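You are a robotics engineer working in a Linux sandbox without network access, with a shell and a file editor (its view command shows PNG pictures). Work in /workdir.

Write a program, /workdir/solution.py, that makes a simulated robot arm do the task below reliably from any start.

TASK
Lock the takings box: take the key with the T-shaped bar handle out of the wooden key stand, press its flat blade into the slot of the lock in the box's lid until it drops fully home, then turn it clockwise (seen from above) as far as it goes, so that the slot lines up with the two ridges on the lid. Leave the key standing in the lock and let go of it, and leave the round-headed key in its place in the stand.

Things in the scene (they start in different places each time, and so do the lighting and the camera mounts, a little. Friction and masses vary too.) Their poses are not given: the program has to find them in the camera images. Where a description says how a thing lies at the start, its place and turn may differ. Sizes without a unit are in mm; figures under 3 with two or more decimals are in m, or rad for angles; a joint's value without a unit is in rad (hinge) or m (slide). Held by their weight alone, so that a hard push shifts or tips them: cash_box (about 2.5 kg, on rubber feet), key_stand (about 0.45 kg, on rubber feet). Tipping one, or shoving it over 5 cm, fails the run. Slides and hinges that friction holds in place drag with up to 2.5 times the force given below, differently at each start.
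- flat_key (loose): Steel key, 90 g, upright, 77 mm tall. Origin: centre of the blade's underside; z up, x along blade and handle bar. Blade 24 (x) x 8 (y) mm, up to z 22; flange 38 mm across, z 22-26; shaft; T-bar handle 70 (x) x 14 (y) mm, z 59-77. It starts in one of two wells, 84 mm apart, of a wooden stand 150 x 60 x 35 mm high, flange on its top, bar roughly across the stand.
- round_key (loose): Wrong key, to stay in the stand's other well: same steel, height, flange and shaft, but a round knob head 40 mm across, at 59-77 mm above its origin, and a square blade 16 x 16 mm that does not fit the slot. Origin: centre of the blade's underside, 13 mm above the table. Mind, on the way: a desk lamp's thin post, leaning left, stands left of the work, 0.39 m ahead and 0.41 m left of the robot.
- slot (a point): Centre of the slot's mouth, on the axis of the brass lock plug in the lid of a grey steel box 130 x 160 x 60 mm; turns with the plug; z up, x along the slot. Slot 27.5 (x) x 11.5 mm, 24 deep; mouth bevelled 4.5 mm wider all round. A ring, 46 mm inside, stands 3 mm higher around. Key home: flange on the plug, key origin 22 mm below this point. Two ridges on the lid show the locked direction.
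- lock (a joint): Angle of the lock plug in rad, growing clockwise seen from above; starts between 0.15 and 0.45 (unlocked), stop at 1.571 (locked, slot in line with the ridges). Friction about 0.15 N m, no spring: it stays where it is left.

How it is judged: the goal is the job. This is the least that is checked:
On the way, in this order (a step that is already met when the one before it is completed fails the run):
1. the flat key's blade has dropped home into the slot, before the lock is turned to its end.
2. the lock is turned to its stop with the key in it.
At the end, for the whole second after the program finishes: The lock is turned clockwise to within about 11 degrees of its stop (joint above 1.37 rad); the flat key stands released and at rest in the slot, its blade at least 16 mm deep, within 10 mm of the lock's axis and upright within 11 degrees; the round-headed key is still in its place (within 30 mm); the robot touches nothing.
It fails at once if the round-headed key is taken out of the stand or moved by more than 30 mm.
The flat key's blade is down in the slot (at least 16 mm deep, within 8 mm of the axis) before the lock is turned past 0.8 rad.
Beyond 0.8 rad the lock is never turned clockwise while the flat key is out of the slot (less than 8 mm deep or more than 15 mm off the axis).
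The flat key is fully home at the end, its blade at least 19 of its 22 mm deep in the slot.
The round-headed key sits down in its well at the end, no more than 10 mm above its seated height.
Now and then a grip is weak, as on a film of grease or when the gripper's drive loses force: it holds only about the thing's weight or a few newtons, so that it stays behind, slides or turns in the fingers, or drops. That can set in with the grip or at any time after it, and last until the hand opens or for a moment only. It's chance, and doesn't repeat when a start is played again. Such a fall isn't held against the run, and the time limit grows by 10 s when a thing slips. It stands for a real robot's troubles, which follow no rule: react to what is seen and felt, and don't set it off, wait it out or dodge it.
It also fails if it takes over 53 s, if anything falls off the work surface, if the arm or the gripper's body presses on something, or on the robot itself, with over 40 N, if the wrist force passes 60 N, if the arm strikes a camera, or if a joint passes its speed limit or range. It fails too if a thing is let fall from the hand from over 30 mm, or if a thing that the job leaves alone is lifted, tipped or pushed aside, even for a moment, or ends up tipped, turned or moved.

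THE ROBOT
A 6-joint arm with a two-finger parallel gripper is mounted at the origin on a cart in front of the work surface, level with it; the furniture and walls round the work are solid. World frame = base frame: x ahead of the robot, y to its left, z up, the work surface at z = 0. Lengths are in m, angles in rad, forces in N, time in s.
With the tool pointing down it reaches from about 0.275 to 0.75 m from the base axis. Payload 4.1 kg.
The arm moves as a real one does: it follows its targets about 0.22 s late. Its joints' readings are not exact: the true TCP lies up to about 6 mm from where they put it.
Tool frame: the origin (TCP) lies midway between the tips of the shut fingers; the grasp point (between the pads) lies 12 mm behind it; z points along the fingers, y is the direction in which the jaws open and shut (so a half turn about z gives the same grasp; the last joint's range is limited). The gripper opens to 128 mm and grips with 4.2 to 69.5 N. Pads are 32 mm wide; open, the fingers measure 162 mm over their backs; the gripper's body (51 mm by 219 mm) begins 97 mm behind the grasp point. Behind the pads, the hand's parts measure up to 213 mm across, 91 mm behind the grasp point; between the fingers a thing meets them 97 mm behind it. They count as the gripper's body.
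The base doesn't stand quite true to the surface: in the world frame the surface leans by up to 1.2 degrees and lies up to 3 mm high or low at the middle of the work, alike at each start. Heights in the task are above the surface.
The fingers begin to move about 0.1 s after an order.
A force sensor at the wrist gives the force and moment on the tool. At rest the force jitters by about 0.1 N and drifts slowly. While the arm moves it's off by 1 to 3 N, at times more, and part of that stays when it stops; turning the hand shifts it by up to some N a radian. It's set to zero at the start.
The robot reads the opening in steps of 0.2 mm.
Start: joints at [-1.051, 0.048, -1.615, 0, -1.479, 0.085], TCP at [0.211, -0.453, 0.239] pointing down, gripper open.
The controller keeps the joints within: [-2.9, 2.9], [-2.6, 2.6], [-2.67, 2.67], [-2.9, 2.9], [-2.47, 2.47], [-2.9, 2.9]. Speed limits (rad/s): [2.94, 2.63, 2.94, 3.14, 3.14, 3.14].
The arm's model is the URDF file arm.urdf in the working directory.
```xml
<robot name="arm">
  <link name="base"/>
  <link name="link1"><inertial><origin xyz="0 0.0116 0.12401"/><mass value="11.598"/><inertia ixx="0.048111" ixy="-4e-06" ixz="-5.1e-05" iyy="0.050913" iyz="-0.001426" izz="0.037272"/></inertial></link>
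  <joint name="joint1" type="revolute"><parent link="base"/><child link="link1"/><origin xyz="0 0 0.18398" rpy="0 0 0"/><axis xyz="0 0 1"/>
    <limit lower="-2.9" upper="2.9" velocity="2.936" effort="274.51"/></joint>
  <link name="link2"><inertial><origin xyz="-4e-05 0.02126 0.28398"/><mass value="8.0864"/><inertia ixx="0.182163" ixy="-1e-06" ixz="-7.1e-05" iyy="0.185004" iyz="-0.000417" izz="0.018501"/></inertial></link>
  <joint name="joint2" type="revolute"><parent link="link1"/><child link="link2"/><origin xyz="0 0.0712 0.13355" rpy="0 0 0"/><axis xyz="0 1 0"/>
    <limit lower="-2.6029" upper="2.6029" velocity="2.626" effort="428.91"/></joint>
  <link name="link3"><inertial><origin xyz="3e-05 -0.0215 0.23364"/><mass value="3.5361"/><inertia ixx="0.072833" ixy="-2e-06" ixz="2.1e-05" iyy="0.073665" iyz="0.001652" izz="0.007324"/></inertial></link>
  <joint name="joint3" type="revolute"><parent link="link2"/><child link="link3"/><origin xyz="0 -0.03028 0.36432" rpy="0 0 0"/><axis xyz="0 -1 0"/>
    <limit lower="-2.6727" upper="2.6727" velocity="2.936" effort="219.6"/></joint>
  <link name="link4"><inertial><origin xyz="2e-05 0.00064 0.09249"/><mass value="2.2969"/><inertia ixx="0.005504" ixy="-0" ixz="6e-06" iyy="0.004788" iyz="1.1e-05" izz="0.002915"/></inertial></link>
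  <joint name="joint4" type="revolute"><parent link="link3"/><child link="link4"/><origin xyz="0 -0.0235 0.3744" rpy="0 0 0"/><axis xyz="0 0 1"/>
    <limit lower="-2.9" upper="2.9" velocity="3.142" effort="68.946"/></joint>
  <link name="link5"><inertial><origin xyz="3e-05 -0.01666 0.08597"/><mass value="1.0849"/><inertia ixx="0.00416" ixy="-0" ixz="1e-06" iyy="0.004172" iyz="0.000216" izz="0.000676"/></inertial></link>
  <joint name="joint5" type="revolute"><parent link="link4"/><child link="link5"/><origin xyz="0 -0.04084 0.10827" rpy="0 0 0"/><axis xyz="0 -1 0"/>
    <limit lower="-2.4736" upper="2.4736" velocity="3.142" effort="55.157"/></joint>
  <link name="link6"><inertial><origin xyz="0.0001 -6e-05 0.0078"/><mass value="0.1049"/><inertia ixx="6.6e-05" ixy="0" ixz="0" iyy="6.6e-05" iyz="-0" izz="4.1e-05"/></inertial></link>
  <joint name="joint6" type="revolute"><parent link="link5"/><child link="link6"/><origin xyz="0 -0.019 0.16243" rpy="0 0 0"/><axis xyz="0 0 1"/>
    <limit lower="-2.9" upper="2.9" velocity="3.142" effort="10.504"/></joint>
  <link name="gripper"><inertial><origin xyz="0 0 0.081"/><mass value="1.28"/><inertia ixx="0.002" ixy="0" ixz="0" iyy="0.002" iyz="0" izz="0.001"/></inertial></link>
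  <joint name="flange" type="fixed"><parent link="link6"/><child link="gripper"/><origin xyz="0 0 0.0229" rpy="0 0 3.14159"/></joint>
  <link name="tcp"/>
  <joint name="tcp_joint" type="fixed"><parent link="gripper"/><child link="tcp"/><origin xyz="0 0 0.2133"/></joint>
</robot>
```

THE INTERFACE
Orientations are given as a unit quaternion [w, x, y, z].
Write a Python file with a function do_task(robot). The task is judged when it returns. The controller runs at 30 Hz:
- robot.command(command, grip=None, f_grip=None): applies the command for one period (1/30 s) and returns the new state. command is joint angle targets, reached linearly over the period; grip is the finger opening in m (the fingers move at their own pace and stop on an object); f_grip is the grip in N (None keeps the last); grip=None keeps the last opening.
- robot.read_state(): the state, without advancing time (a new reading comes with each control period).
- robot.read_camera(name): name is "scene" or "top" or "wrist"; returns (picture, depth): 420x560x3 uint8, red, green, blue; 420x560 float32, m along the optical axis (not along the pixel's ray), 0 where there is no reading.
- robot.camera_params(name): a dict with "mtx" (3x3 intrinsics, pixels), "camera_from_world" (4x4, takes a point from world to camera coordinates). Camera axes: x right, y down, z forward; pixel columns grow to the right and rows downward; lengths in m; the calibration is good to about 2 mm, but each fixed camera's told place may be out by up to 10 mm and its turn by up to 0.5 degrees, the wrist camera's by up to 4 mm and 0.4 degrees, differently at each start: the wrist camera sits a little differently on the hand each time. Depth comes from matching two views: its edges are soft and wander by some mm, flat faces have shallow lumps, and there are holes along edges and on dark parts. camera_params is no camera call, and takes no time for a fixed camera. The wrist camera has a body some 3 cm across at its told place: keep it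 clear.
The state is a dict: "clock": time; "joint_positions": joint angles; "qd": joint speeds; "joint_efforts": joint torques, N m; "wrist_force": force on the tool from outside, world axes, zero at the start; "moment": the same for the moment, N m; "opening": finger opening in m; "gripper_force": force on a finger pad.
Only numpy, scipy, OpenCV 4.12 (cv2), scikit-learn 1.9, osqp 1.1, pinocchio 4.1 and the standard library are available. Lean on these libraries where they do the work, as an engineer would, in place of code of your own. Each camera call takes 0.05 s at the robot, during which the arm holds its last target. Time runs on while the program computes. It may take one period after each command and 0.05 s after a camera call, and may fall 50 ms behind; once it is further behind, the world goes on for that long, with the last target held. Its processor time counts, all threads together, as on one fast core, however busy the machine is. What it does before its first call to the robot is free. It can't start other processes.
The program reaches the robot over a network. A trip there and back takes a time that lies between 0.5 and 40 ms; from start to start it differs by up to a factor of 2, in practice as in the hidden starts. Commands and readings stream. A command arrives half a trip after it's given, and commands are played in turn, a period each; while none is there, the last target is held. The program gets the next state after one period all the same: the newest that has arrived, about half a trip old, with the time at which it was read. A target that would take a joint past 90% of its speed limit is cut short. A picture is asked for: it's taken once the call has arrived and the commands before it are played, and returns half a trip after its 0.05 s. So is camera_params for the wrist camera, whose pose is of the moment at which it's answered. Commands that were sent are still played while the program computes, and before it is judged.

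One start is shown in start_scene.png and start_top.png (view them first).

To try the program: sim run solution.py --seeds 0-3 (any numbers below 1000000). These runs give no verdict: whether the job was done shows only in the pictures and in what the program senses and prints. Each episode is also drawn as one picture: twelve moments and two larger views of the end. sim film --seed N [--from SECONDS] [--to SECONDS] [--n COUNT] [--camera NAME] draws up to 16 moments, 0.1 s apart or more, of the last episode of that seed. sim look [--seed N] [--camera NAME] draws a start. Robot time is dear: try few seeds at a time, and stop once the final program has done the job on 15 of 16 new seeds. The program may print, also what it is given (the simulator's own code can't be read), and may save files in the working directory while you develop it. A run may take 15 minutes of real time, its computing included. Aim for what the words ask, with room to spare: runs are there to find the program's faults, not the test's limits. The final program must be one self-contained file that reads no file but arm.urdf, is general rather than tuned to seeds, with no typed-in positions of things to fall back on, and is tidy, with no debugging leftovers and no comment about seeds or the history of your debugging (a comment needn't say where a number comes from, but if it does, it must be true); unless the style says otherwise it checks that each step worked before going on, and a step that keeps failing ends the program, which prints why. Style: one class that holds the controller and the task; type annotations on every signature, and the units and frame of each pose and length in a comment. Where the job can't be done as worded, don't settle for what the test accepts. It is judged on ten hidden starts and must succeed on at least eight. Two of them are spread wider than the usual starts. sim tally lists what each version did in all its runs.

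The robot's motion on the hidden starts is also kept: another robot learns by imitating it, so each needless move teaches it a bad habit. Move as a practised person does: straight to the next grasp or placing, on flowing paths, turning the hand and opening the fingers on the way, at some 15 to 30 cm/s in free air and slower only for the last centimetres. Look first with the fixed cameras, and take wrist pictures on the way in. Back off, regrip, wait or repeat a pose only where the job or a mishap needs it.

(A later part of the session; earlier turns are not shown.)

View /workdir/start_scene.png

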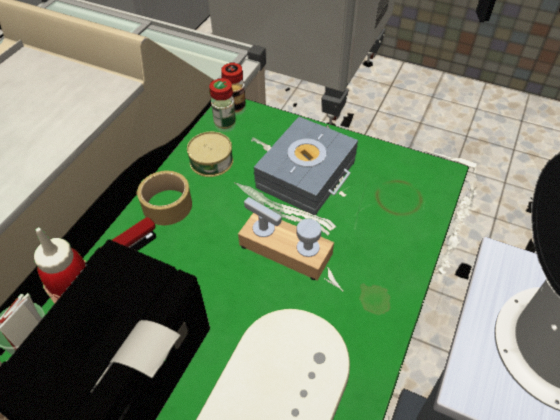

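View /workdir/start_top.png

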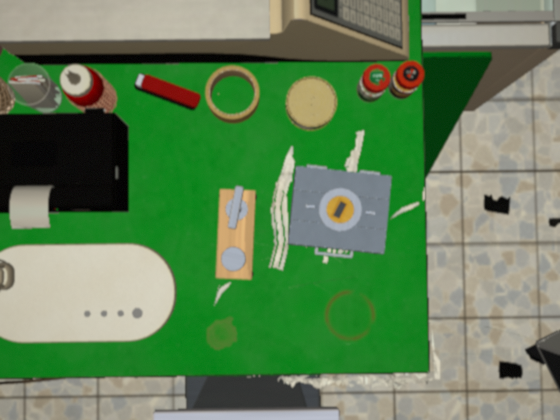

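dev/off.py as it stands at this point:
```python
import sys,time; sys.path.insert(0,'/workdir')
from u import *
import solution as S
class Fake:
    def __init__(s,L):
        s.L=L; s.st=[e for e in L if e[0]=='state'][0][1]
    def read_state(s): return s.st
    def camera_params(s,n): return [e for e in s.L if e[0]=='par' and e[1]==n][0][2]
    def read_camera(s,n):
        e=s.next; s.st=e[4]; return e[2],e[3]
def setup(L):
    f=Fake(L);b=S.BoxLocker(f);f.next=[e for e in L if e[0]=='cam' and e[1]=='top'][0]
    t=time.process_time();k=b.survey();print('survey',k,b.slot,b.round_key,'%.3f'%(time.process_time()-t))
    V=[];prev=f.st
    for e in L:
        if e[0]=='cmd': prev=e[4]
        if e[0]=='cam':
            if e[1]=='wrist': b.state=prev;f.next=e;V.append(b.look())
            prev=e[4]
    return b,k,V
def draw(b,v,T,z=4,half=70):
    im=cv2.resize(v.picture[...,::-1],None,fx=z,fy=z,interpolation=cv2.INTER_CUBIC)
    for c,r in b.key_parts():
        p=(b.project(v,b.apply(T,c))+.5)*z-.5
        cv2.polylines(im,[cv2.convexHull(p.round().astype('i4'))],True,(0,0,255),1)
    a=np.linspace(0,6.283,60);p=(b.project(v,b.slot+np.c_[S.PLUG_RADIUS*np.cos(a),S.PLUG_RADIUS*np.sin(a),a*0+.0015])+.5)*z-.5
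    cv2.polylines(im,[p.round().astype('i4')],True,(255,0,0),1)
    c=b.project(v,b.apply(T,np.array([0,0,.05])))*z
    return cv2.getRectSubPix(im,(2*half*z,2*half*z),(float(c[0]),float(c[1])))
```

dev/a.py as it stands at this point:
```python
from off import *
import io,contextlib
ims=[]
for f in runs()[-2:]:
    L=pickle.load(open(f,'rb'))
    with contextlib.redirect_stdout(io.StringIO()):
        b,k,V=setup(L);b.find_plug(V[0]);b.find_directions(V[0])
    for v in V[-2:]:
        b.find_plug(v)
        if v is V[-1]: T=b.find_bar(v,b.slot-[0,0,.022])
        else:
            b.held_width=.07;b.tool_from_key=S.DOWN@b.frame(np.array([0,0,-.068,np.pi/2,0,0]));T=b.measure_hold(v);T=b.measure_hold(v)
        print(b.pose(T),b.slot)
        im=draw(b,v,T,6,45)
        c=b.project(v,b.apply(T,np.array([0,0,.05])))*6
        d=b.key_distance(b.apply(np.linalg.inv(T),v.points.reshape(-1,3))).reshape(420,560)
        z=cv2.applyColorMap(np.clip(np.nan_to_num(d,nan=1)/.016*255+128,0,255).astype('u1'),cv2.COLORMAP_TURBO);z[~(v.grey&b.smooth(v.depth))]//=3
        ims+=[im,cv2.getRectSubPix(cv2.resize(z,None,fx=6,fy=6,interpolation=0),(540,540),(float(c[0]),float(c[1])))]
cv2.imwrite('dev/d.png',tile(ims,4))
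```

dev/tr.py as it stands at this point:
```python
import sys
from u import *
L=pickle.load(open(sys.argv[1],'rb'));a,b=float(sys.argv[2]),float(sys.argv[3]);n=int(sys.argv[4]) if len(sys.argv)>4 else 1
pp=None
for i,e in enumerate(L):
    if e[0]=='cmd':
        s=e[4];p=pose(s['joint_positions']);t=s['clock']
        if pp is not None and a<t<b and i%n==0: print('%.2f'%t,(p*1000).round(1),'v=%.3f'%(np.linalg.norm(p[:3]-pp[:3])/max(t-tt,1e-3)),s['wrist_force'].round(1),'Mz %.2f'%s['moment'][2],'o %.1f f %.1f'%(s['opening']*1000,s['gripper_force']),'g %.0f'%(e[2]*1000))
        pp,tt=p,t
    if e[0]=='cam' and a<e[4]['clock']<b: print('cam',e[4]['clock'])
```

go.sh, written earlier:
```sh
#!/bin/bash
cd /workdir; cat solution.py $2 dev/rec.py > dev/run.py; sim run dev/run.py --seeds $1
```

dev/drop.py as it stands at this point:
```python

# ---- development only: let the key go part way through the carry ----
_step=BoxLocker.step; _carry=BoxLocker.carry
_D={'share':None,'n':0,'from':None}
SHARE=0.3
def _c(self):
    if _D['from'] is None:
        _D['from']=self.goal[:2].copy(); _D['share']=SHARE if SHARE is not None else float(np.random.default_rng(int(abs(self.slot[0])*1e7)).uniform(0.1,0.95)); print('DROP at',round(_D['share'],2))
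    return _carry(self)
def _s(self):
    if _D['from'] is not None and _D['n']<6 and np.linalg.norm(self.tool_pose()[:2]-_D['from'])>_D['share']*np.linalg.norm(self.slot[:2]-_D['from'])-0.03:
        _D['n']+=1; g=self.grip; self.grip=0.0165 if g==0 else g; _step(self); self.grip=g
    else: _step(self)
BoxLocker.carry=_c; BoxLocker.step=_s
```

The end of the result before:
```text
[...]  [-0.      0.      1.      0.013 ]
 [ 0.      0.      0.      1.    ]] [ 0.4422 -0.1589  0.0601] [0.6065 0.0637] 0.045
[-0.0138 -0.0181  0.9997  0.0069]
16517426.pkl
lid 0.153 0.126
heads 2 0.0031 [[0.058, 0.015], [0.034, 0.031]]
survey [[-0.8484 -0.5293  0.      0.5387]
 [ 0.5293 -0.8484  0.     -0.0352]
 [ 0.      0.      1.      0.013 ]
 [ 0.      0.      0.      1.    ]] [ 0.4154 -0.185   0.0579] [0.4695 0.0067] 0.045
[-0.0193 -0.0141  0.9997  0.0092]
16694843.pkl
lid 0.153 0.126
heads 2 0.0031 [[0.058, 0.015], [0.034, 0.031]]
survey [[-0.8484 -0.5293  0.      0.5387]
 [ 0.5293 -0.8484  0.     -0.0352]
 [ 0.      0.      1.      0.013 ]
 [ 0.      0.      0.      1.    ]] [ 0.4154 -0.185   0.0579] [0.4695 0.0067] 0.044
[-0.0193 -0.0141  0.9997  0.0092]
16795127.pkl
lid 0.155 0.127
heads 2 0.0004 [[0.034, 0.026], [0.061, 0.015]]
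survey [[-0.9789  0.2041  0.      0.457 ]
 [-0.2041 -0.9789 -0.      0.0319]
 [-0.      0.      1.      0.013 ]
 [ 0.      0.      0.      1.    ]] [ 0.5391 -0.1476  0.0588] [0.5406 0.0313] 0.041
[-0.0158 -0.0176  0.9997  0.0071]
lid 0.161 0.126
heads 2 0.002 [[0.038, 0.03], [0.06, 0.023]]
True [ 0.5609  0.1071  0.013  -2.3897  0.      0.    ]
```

```bash
cd /workdir; sed -i 's/^SHARE=.*/SHARE=None/; s/uniform(0.1,0.95)/uniform(0.15,0.7)/' dev/drop.py; dev/go.sh 9-11 dev/drop.py | grep -v "key \[\|plug\|dirs\|hyp\|lid \|heads"
cat > dev/weak.py <<'E'

# ---- development only: the least grip force from the hover until the hand opens ----
_step=BoxLocker.step; _press=BoxLocker.press_home; _W={'on':0}
def _p(self,h):
    if _W['on']==0: _W['on']=1
    return _press(self,h)
def _s(self):
    if _W['on']==1 and self.grip>0: _W['on']=2
    f=self.grip_force
    if _W['on']==1: self.grip_force=4.2
    _step(self); self.grip_force=f
BoxLocker.press_home=_p; BoxLocker.step=_s
E
dev/go.sh 12 dev/weak.py | grep -v "key \[\|plug\|dirs\|hyp\|lid \|heads"
```

```text
seed 9: ran (28.73 s, 0.29 s of it while the program computed)
  peaks (forces smoothed over 0.04 s; joint_speed as a share of its limit): {'wrist_N': 10.62, 'joint_speed': 0.38}
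  printed:
    DROP at 0.55
    found [ 0.4853 -0.1476  0.0723 -0.2984  0.0538  1.6325] [0.0036 0.0205 0.0144] 1.586 7.9917
    Not locked yet: the key slipped on its way home.
    fallen grasp 0.07 -0.2 0 [ 0.464 -0.211  0.067  1.162 -0.     0.063] [ 0.464 -0.211  0.068  1.162  0.     0.063]
    droop -0.06910323347774687 [[ 0.026 -0.069 -0.997  0.068]
     [ 1.    -0.006  0.026 -0.001]
     [-0.008 -0.998  0.069 -0.005]
     [ 0.     0.     0.     1.   ]]
    hold [ 3.7000e-03 -1.0000e-03 -6.8700e-02 -1.5555e+00  7.3000e-03  1.6120e-01] [ 0.0024  0.0086  0.0005 -0.0098  0.1611  0.0167]
    turn True -0.038 [-0.86 -3.34 -4.16  0.73]
    found [ 4.8010e-01 -1.6830e-01  3.5400e-02  1.3185e+00  6.0000e-04  1.0700e-02] [-0.0018 -0.0016 -0.0218] 0.061 27.425
    The box is locked.
    data/run_1799217027050.pkl
seed 10: ran (26.37 s, 1.14 s of it while the program computed)
  peaks (forces smoothed over 0.04 s; joint_speed as a share of its limit): {'wrist_N': 16.87, 'joint_speed': 0.36}
  printed:
    DROP at 0.25
    found [ 0.5049 -0.016   0.0197 -0.1484  0.0208  1.7949] [ 0.017   0.1628 -0.0379] 1.583 8.125
    Not locked yet: the key slipped on its way home.
    fallen grasp 0.07 9.0 10 [ 0.49  -0.096  0.009  1.433  0.5    0.03 ] [ 0.491 -0.086  0.005  1.418  0.     0.026]
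    touched [ 0.00293727  0.01315718  0.0254093  -0.00084589 -0.0007507  -0.00067757]
    found [ 0.497  -0.0202  0.0196 -0.0887  0.0103  1.7857] [ 0.0091  0.1586 -0.038 ] 1.643 14.575
    Not locked yet: the key could not be gripped.
    fallen grasp 0.07 5.67 9 [ 0.49  -0.097  0.007  1.481  0.25   0.024] [ 0.491 -0.086  0.005  1.475  0.     0.023]
    touched [ 0.00225665  0.00967963  0.03944937 -0.00055299 -0.00100246 -0.0012375 ]
    found [ 0.4984 -0.02    0.0194 -0.0925  0.0335  1.7879] [ 0.0105  0.1588 -0.0382] 1.639 19.75
    Not locked yet: the key could not be gripped.
    fallen grasp 0.07 7.15 14 [ 0.49  -0.097  0.007  1.458  0.25   0.01 ] [ 0.491 -0.086  0.005  1.455  0.     0.01 ]
    touched [ 0.00178968  0.00909519  0.03669692 -0.00034717 -0.00094148 -0.00091406]
    found [ 0.4978 -0.0201  0.0196 -0.0911  0.0151  1.7888] [ 0.0099  0.1588 -0.0379] 1.641 24.875
    Not locked yet: the key could not be gripped.
    Stopped: the box is not locked after 4 attempts.
    data/run_1799217021403.pkl
seed 11: ran (29.69 s, 0.25 s of it while the program computed)
  peaks (forces smoothed over 0.04 s; joint_speed as a share of its limit): {'wrist_N': 15.17, 'joint_speed': 0.43}
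  printed:
    DROP at 0.2
    found [ 4.7470e-01 -6.9100e-02  2.1000e-03  2.8664e+00 -2.2240e-01  1.0151e+00] [ 0.0302  0.0756 -0.054 ] 1.706 7.5333
    Not locked yet: the key slipped on its way home.
    fallen grasp 0.07 -1.8 0 [ 0.5   -0.013  0.029 -1.884  0.    -0.224] [ 0.502 -0.013  0.037 -1.884  0.    -0.224]
    droop 0.6263924023686227 [[ 0.004  0.586 -0.81   0.054]
     [ 1.    -0.004  0.002  0.001]
     [-0.002 -0.81  -0.586  0.032]
     [ 0.     0.     0.     1.   ]]
    hold [-4.1000e-03 -1.1000e-03 -6.1300e-02 -1.5762e+00 -5.4000e-03 -1.9200e-02] [ 0.0027 -0.0036  0.001   0.0094 -0.0192  0.0072]
    turn True -0.064 [-1.26  4.8  -2.76  0.73]
    found [ 4.4220e-01 -1.4730e-01  3.4200e-02  1.2144e+00 -4.0000e-04  2.2000e-03] [-0.0035  0.0027 -0.0218] 0.054 28.3833
    The box is locked.
    data/run_1799217030006.pkl
seed 9 drawn, picture: /workdir/pics/film_15_9.png
seed 10 drawn, picture: /workdir/pics/film_15_10.png
seed 11 drawn, picture: /workdir/pics/film_15_11.png
3 run
seed 12: ran (16.26 s, 0.68 s of it while the program computed)
  peaks (forces smoothed over 0.04 s; joint_speed as a share of its limit): {'wrist_N': 7.47, 'joint_speed': 0.28}
  printed:
    hold [-2.1000e-03  2.0000e-04 -5.8100e-02  3.1304e+00 -1.6700e-02  1.2500e-02] [ 0.0002 -0.0005  0.0004  0.011  -0.0113  0.0076]
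    turn False 0.973 [-0.06 -1.44  0.22  0.13]
    Stopped: the flat key is nowhere to be seen.
    data/run_1799217075526.pkl
seed 12 drawn, picture: /workdir/pics/film_16_12.png
1 run
```

```bash
cd /workdir; cat > dev/a.py <<'E'
from off import *
ims=[]
for f,idx in(('data/run_1799217021403.pkl',(3,4,6)),('data/run_1799217075526.pkl',(3,4,5))):
    L=pickle.load(open(f,'rb'));C=[e for e in L if e[0]=='cam' and e[1]=='wrist']
    ims+=[cv2.resize(C[i][2][60:340,110:470,::-1],None,fx=1.6,fy=1.6,interpolation=cv2.INTER_CUBIC) for i in idx]
cv2.imwrite('dev/d.png',tile(ims,3))
b,k,V=setup(L);b.find_plug(V[0]);b.find_directions(V[0]);b.find_plug(V[2])
print(b.find_bar(V[3],b.slot-[0,0,.022]));b.state=dict(b.state,opening=.084);print(b.find_key(V[4],b.slot[:2],.22))
E
python dev/a.py; python dev/tr.py data/run_1799217075526.pkl 8 10.8 2
```

View /workdir/dev/d.png

```text
lid 0.154 0.123
plug [ 0.4539 -0.0427] 0.0588 255 255 -7e-05
dirs -0.155 -0.158 1.156 -1.311 31.4
heads 2 0.0005 [[0.063, 0.014], [0.035, 0.032]]
survey [[-1.     -0.0046  0.      0.6004]
 [ 0.0046 -1.      0.      0.1207]
 [ 0.      0.      1.      0.013 ]
 [ 0.      0.      0.      1.    ]] [ 0.4539 -0.0427  0.0588] [0.5163 0.1287] 0.065
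plug [ 0.4545 -0.0499] 0.0615 202 203 0.00014
dirs -0.218 -0.428 1.096 -1.314 40.9
plug [ 0.4538 -0.0493] 0.0608 144 150 5e-05
key [  3.    0.5  -0.2 -12.5   1.3   5.3] 117 71 0.52 0.21 6
None
  hyp 1 588 0.42 [ 0.5   -0.173 -0.001 -1.316 -0.859  1.337]
  hyp 1 588 0.62 [ 0.503 -0.177  0.005 -1.485  0.257  1.556]
  hyp 1 588 0.61 [ 0.501 -0.186  0.004 -1.689  0.217  1.508]
  hyp 1 588 0.51 [ 0.501 -0.165  0.007 -1.327  0.119  1.563]
  hyp 1 588 0.51 [ 0.501 -0.165  0.007 -1.32   0.09   1.56 ]
  hyp 1 588 0.5 [ 0.422 -0.158  0.011  0.969  0.072  1.648]
  hyp 1 588 0.61 [ 0.501 -0.186  0.004  1.452 -0.238 -1.505]
  hyp 1 588 0.5 [ 0.422 -0.158  0.01   0.969  0.072  1.648]
  hyp 4 885 0.79 [ 0.413 -0.035  0.112  1.228 -0.026  1.614]
  hyp 4 885 0.89 [ 0.418 -0.027  0.112 -2.109 -0.158 -1.614]
  hyp 4 885 0.93 [ 0.495 -0.072  0.112 -2.09  -0.131  1.62 ]
  hyp 4 885 0.79 [ 0.413 -0.035  0.112  1.227 -0.019  1.616]
  hyp 4 885 0.89 [ 0.497 -0.076  0.112 -2.141 -0.132  1.615]
  hyp 4 885 0.79 [ 0.413 -0.035  0.112  1.225 -0.019  1.616]
  hyp 4 885 0.79 [ 0.413 -0.035  0.112  1.228 -0.023  1.615]
  hyp 4 885 0.79 [ 0.413 -0.035  0.112  1.222 -0.028  1.614]
  hyp 7 253 0.49 [ 0.444  0.204  0.024  2.65  -1.255 -1.585]
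  hyp 7 253 0.33 [ 0.399  0.118  0.023  2.698 -1.351  1.542]
  hyp 7 253 0.44 [ 0.401  0.123  0.023  2.665 -0.729  1.563]
  hyp 7 253 0.38 [ 0.444  0.204  0.024  2.656 -1.258 -1.593]
  hyp 7 253 0.44 [ 0.401  0.124  0.023  2.663 -0.577  1.564]
  hyp 7 253 0.39 [ 0.399  0.12   0.023  2.679 -0.98   1.554]
  hyp 7 253 0.33 [ 0.439  0.197  0.024  2.665 -0.538 -1.579]
  hyp 7 253 0.39 [ 0.399  0.12   0.023  2.679 -0.915  1.555]
[[-0.1969  0.8688  0.4542  0.3987]
 [ 0.0935 -0.4446  0.8909  0.1182]
 [ 0.976   0.2179  0.0063  0.0232]
 [ 0.      0.      0.      1.    ]]
8.05 [ 452.8  -52.9  100.6 -208.5] v=0.017 [ 0.5 -1.2 -0.8] Mz -0.05 o 14.0 f 4.2 g 0
8.12 [ 452.9  -52.8   99.7 -208.3] v=0.014 [ 0.5 -1.1 -0.6] Mz -0.05 o 14.0 f 4.2 g 0
8.18 [ 452.9  -52.7   98.9 -208.2] v=0.012 [ 1.  -1.3 -0.9] Mz -0.06 o 14.0 f 4.2 g 0
8.25 [ 452.9  -52.7   98.3 -208.1] v=0.009 [ 1.3 -1.2 -0.7] Mz -0.04 o 14.0 f 4.2 g 0
8.32 [ 453.   -52.6   97.8 -207.9] v=0.008 [ 0.8 -1.6 -0.7] Mz -0.03 o 14.0 f 4.2 g 0
8.38 [ 453.1  -52.6   97.3 -207.9] v=0.008 [ 1.  -1.7 -0.8] Mz -0.05 o 14.0 f 4.2 g 0
8.45 [ 453.1  -52.6   96.8 -207.9] v=0.008 [ 0.9 -1.2 -0.6] Mz -0.04 o 14.0 f 4.2 g 0
8.52 [ 453.1  -52.6   96.3 -207.9] v=0.007 [ 0.8 -1.5 -0.9] Mz -0.05 o 14.0 f 4.2 g 0
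8.58 [ 453.1  -52.6   95.8 -207.9] v=0.007 [ 0.9 -1.1  2.1] Mz -0.05 o 14.0 f 4.2 g 0
8.65 [ 453.5  -52.6   95.6 -207.9] v=0.007 [ 1.  -0.6  6.1] Mz -0.05 o 14.0 f 4.2 g 0
8.72 [ 453.7  -52.5   95.5 -207.9] v=0.004 [0.9 0.2 7.1] Mz -0.04 o 14.2 f 4.2 g 0
8.78 [ 453.7  -52.4   95.4 -208.7] v=0.001 [ 1.  -0.2  7.5] Mz -0.02 o 14.2 f 4.2 g 0
8.85 [ 453.7  -52.4   95.4 -215.2] v=0.001 [ 1.4 -1.1  5.9] Mz -0.02 o 14.2 f 4.2 g 0
8.92 [ 453.7  -52.4   95.5 -228.8] v=0.002 [ 0.9 -2.3  3.5] Mz -0.03 o 14.2 f 4.2 g 0
8.98 [ 453.4  -52.2   95.6 -251.2] v=0.005 [ 0.9 -2.3 -0.1] Mz -0.05 o 14.2 f 4.2 g 0
9.05 [ 453.2  -52.2   95.6 -282.9] v=0.002 [ 1.2 -2.1  0.7] Mz -0.01 o 14.4 f 4.2 g 0
9.12 [ 453.1  -52.3   95.8 -323.9] v=0.003 [ 0.6 -3.3 -0.1] Mz -0.00 o 14.4 f 4.3 g 0
9.18 [ 452.9  -52.4   95.8 -371.8] v=0.003 [ 0.6 -3.6  0. ] Mz 0.07 o 15.3 f 4.2 g 0
9.25 [ 452.7  -52.4   95.8 -424.8] v=0.004 [ 0.  -2.8 -0.2] Mz 0.08 o 16.6 f 4.2 g 0
9.32 [ 452.5  -52.3   95.9 -480.7] v=0.003 [ 0.3 -2.5  0.1] Mz 0.08 o 18.3 f 4.3 g 0
9.38 [ 452.3  -52.4   95.9 -538. ] v=0.002 [-0.2 -2.1 -0.9] Mz 0.15 o 19.8 f 6.0 g 56
9.45 [ 451.7  -52.5   95.8 -574.3] v=0.013 [-2.2 -2.1  1. ] Mz 0.10 o 14.6 f 18.6 g 56
9.52 [ 452.1  -52.5   95.8 -561.9] v=0.008 [ 1.  -1.   0.1] Mz -0.04 o 22.7 f 0.0 g 56
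9.58 [ 452.1  -52.4   95.9 -536.2] v=0.002 [ 0.8 -0.9  0. ] Mz -0.02 o 35.3 f 0.0 g 56
9.65 [ 452.1  -52.2   95.8 -515.1] v=0.003 [ 0.3 -0.3  0. ] Mz -0.02 o 48.8 f 0.0 g 56
9.72 [ 452.2  -52.2   95.8 -500.8] v=0.001 [ 0.6 -1.  -0.2] Mz -0.03 o 54.2 f 0.0 g 56
9.78 [ 452.1  -52.3   96.3 -492.1] v=0.010 [ 0.7 -1.  -0.6] Mz -0.02 o 55.6 f 0.0 g 56
9.85 [ 451.6  -52.5   97.8 -487. ] v=0.028 [-0.1 -0.8 -0.6] Mz -0.02 o 55.9 f 0.0 g 56
9.92 [ 451.3  -52.6  100.9 -484.2] v=0.054 [-0.2 -1.4 -0.8] Mz -0.02 o 55.9 f 0.0 g 56
9.98 [ 451.2  -52.8  106.1 -482.6] v=0.086 [ 0.  -0.8 -0.5] Mz -0.01 o 55.9 f 0.0 g 56
10.05 [ 451.5  -53.   113.4 -481.8] v=0.115 [ 1.1 -2.4 -0.6] Mz -0.03 o 55.9 f 0.0 g 56
10.12 [ 452.1  -53.2  122.1 -481.4] v=0.134 [ 0.9 -1.3 -0.7] Mz -0.04 o 55.9 f 0.0 g 56
10.18 [ 452.9  -53.4  131.1 -481.2] v=0.136 [ 0.5 -1.1  0.5] Mz -0.04 o 55.9 f 0.0 g 56
10.25 [ 453.5  -53.5  139.3 -481.1] v=0.118 [ 1.1 -1.3  0.2] Mz -0.03 o 55.9 f 0.0 g 56
10.32 [ 453.7  -53.6  145.8 -481.1] v=0.088 [ 1.9 -1.2  0.5] Mz -0.03 o 55.9 f 0.0 g 56
10.38 [ 453.5  -53.7  149.9 -481.1] v=0.054 [ 0.4 -0.9  0.9] Mz -0.04 o 55.9 f 0.0 g 56
10.45 [ 452.8  -53.9  151.9 -481. ] v=0.026 [ 0.2 -0.9  0.3] Mz -0.03 o 55.9 f 0.0 g 56
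10.52 [ 452.   -53.9  152.5 -480.9] v=0.014 [ 0.1 -0.9 -0. ] Mz -0.03 o 55.9 f 0.0 g 56
cam 10.5917
10.66 [ 450.9  -54.   152.8 -480.7] v=0.004 [ 0.3 -0.9  0.2] Mz -0.04 o 55.9 f 0.0 g 84
10.72 [ 450.8  -54.   153.  -480.7] v=0.004 [ 0.1 -1.2 -0.1] Mz -0.03 o 56.3 f 0.0 g 84
10.79 [ 450.9  -54.   153.3 -480.7] v=0.005 [ 0.3 -1.3 -0.1] Mz -0.03 o 64.6 f 0.0 g 84
```

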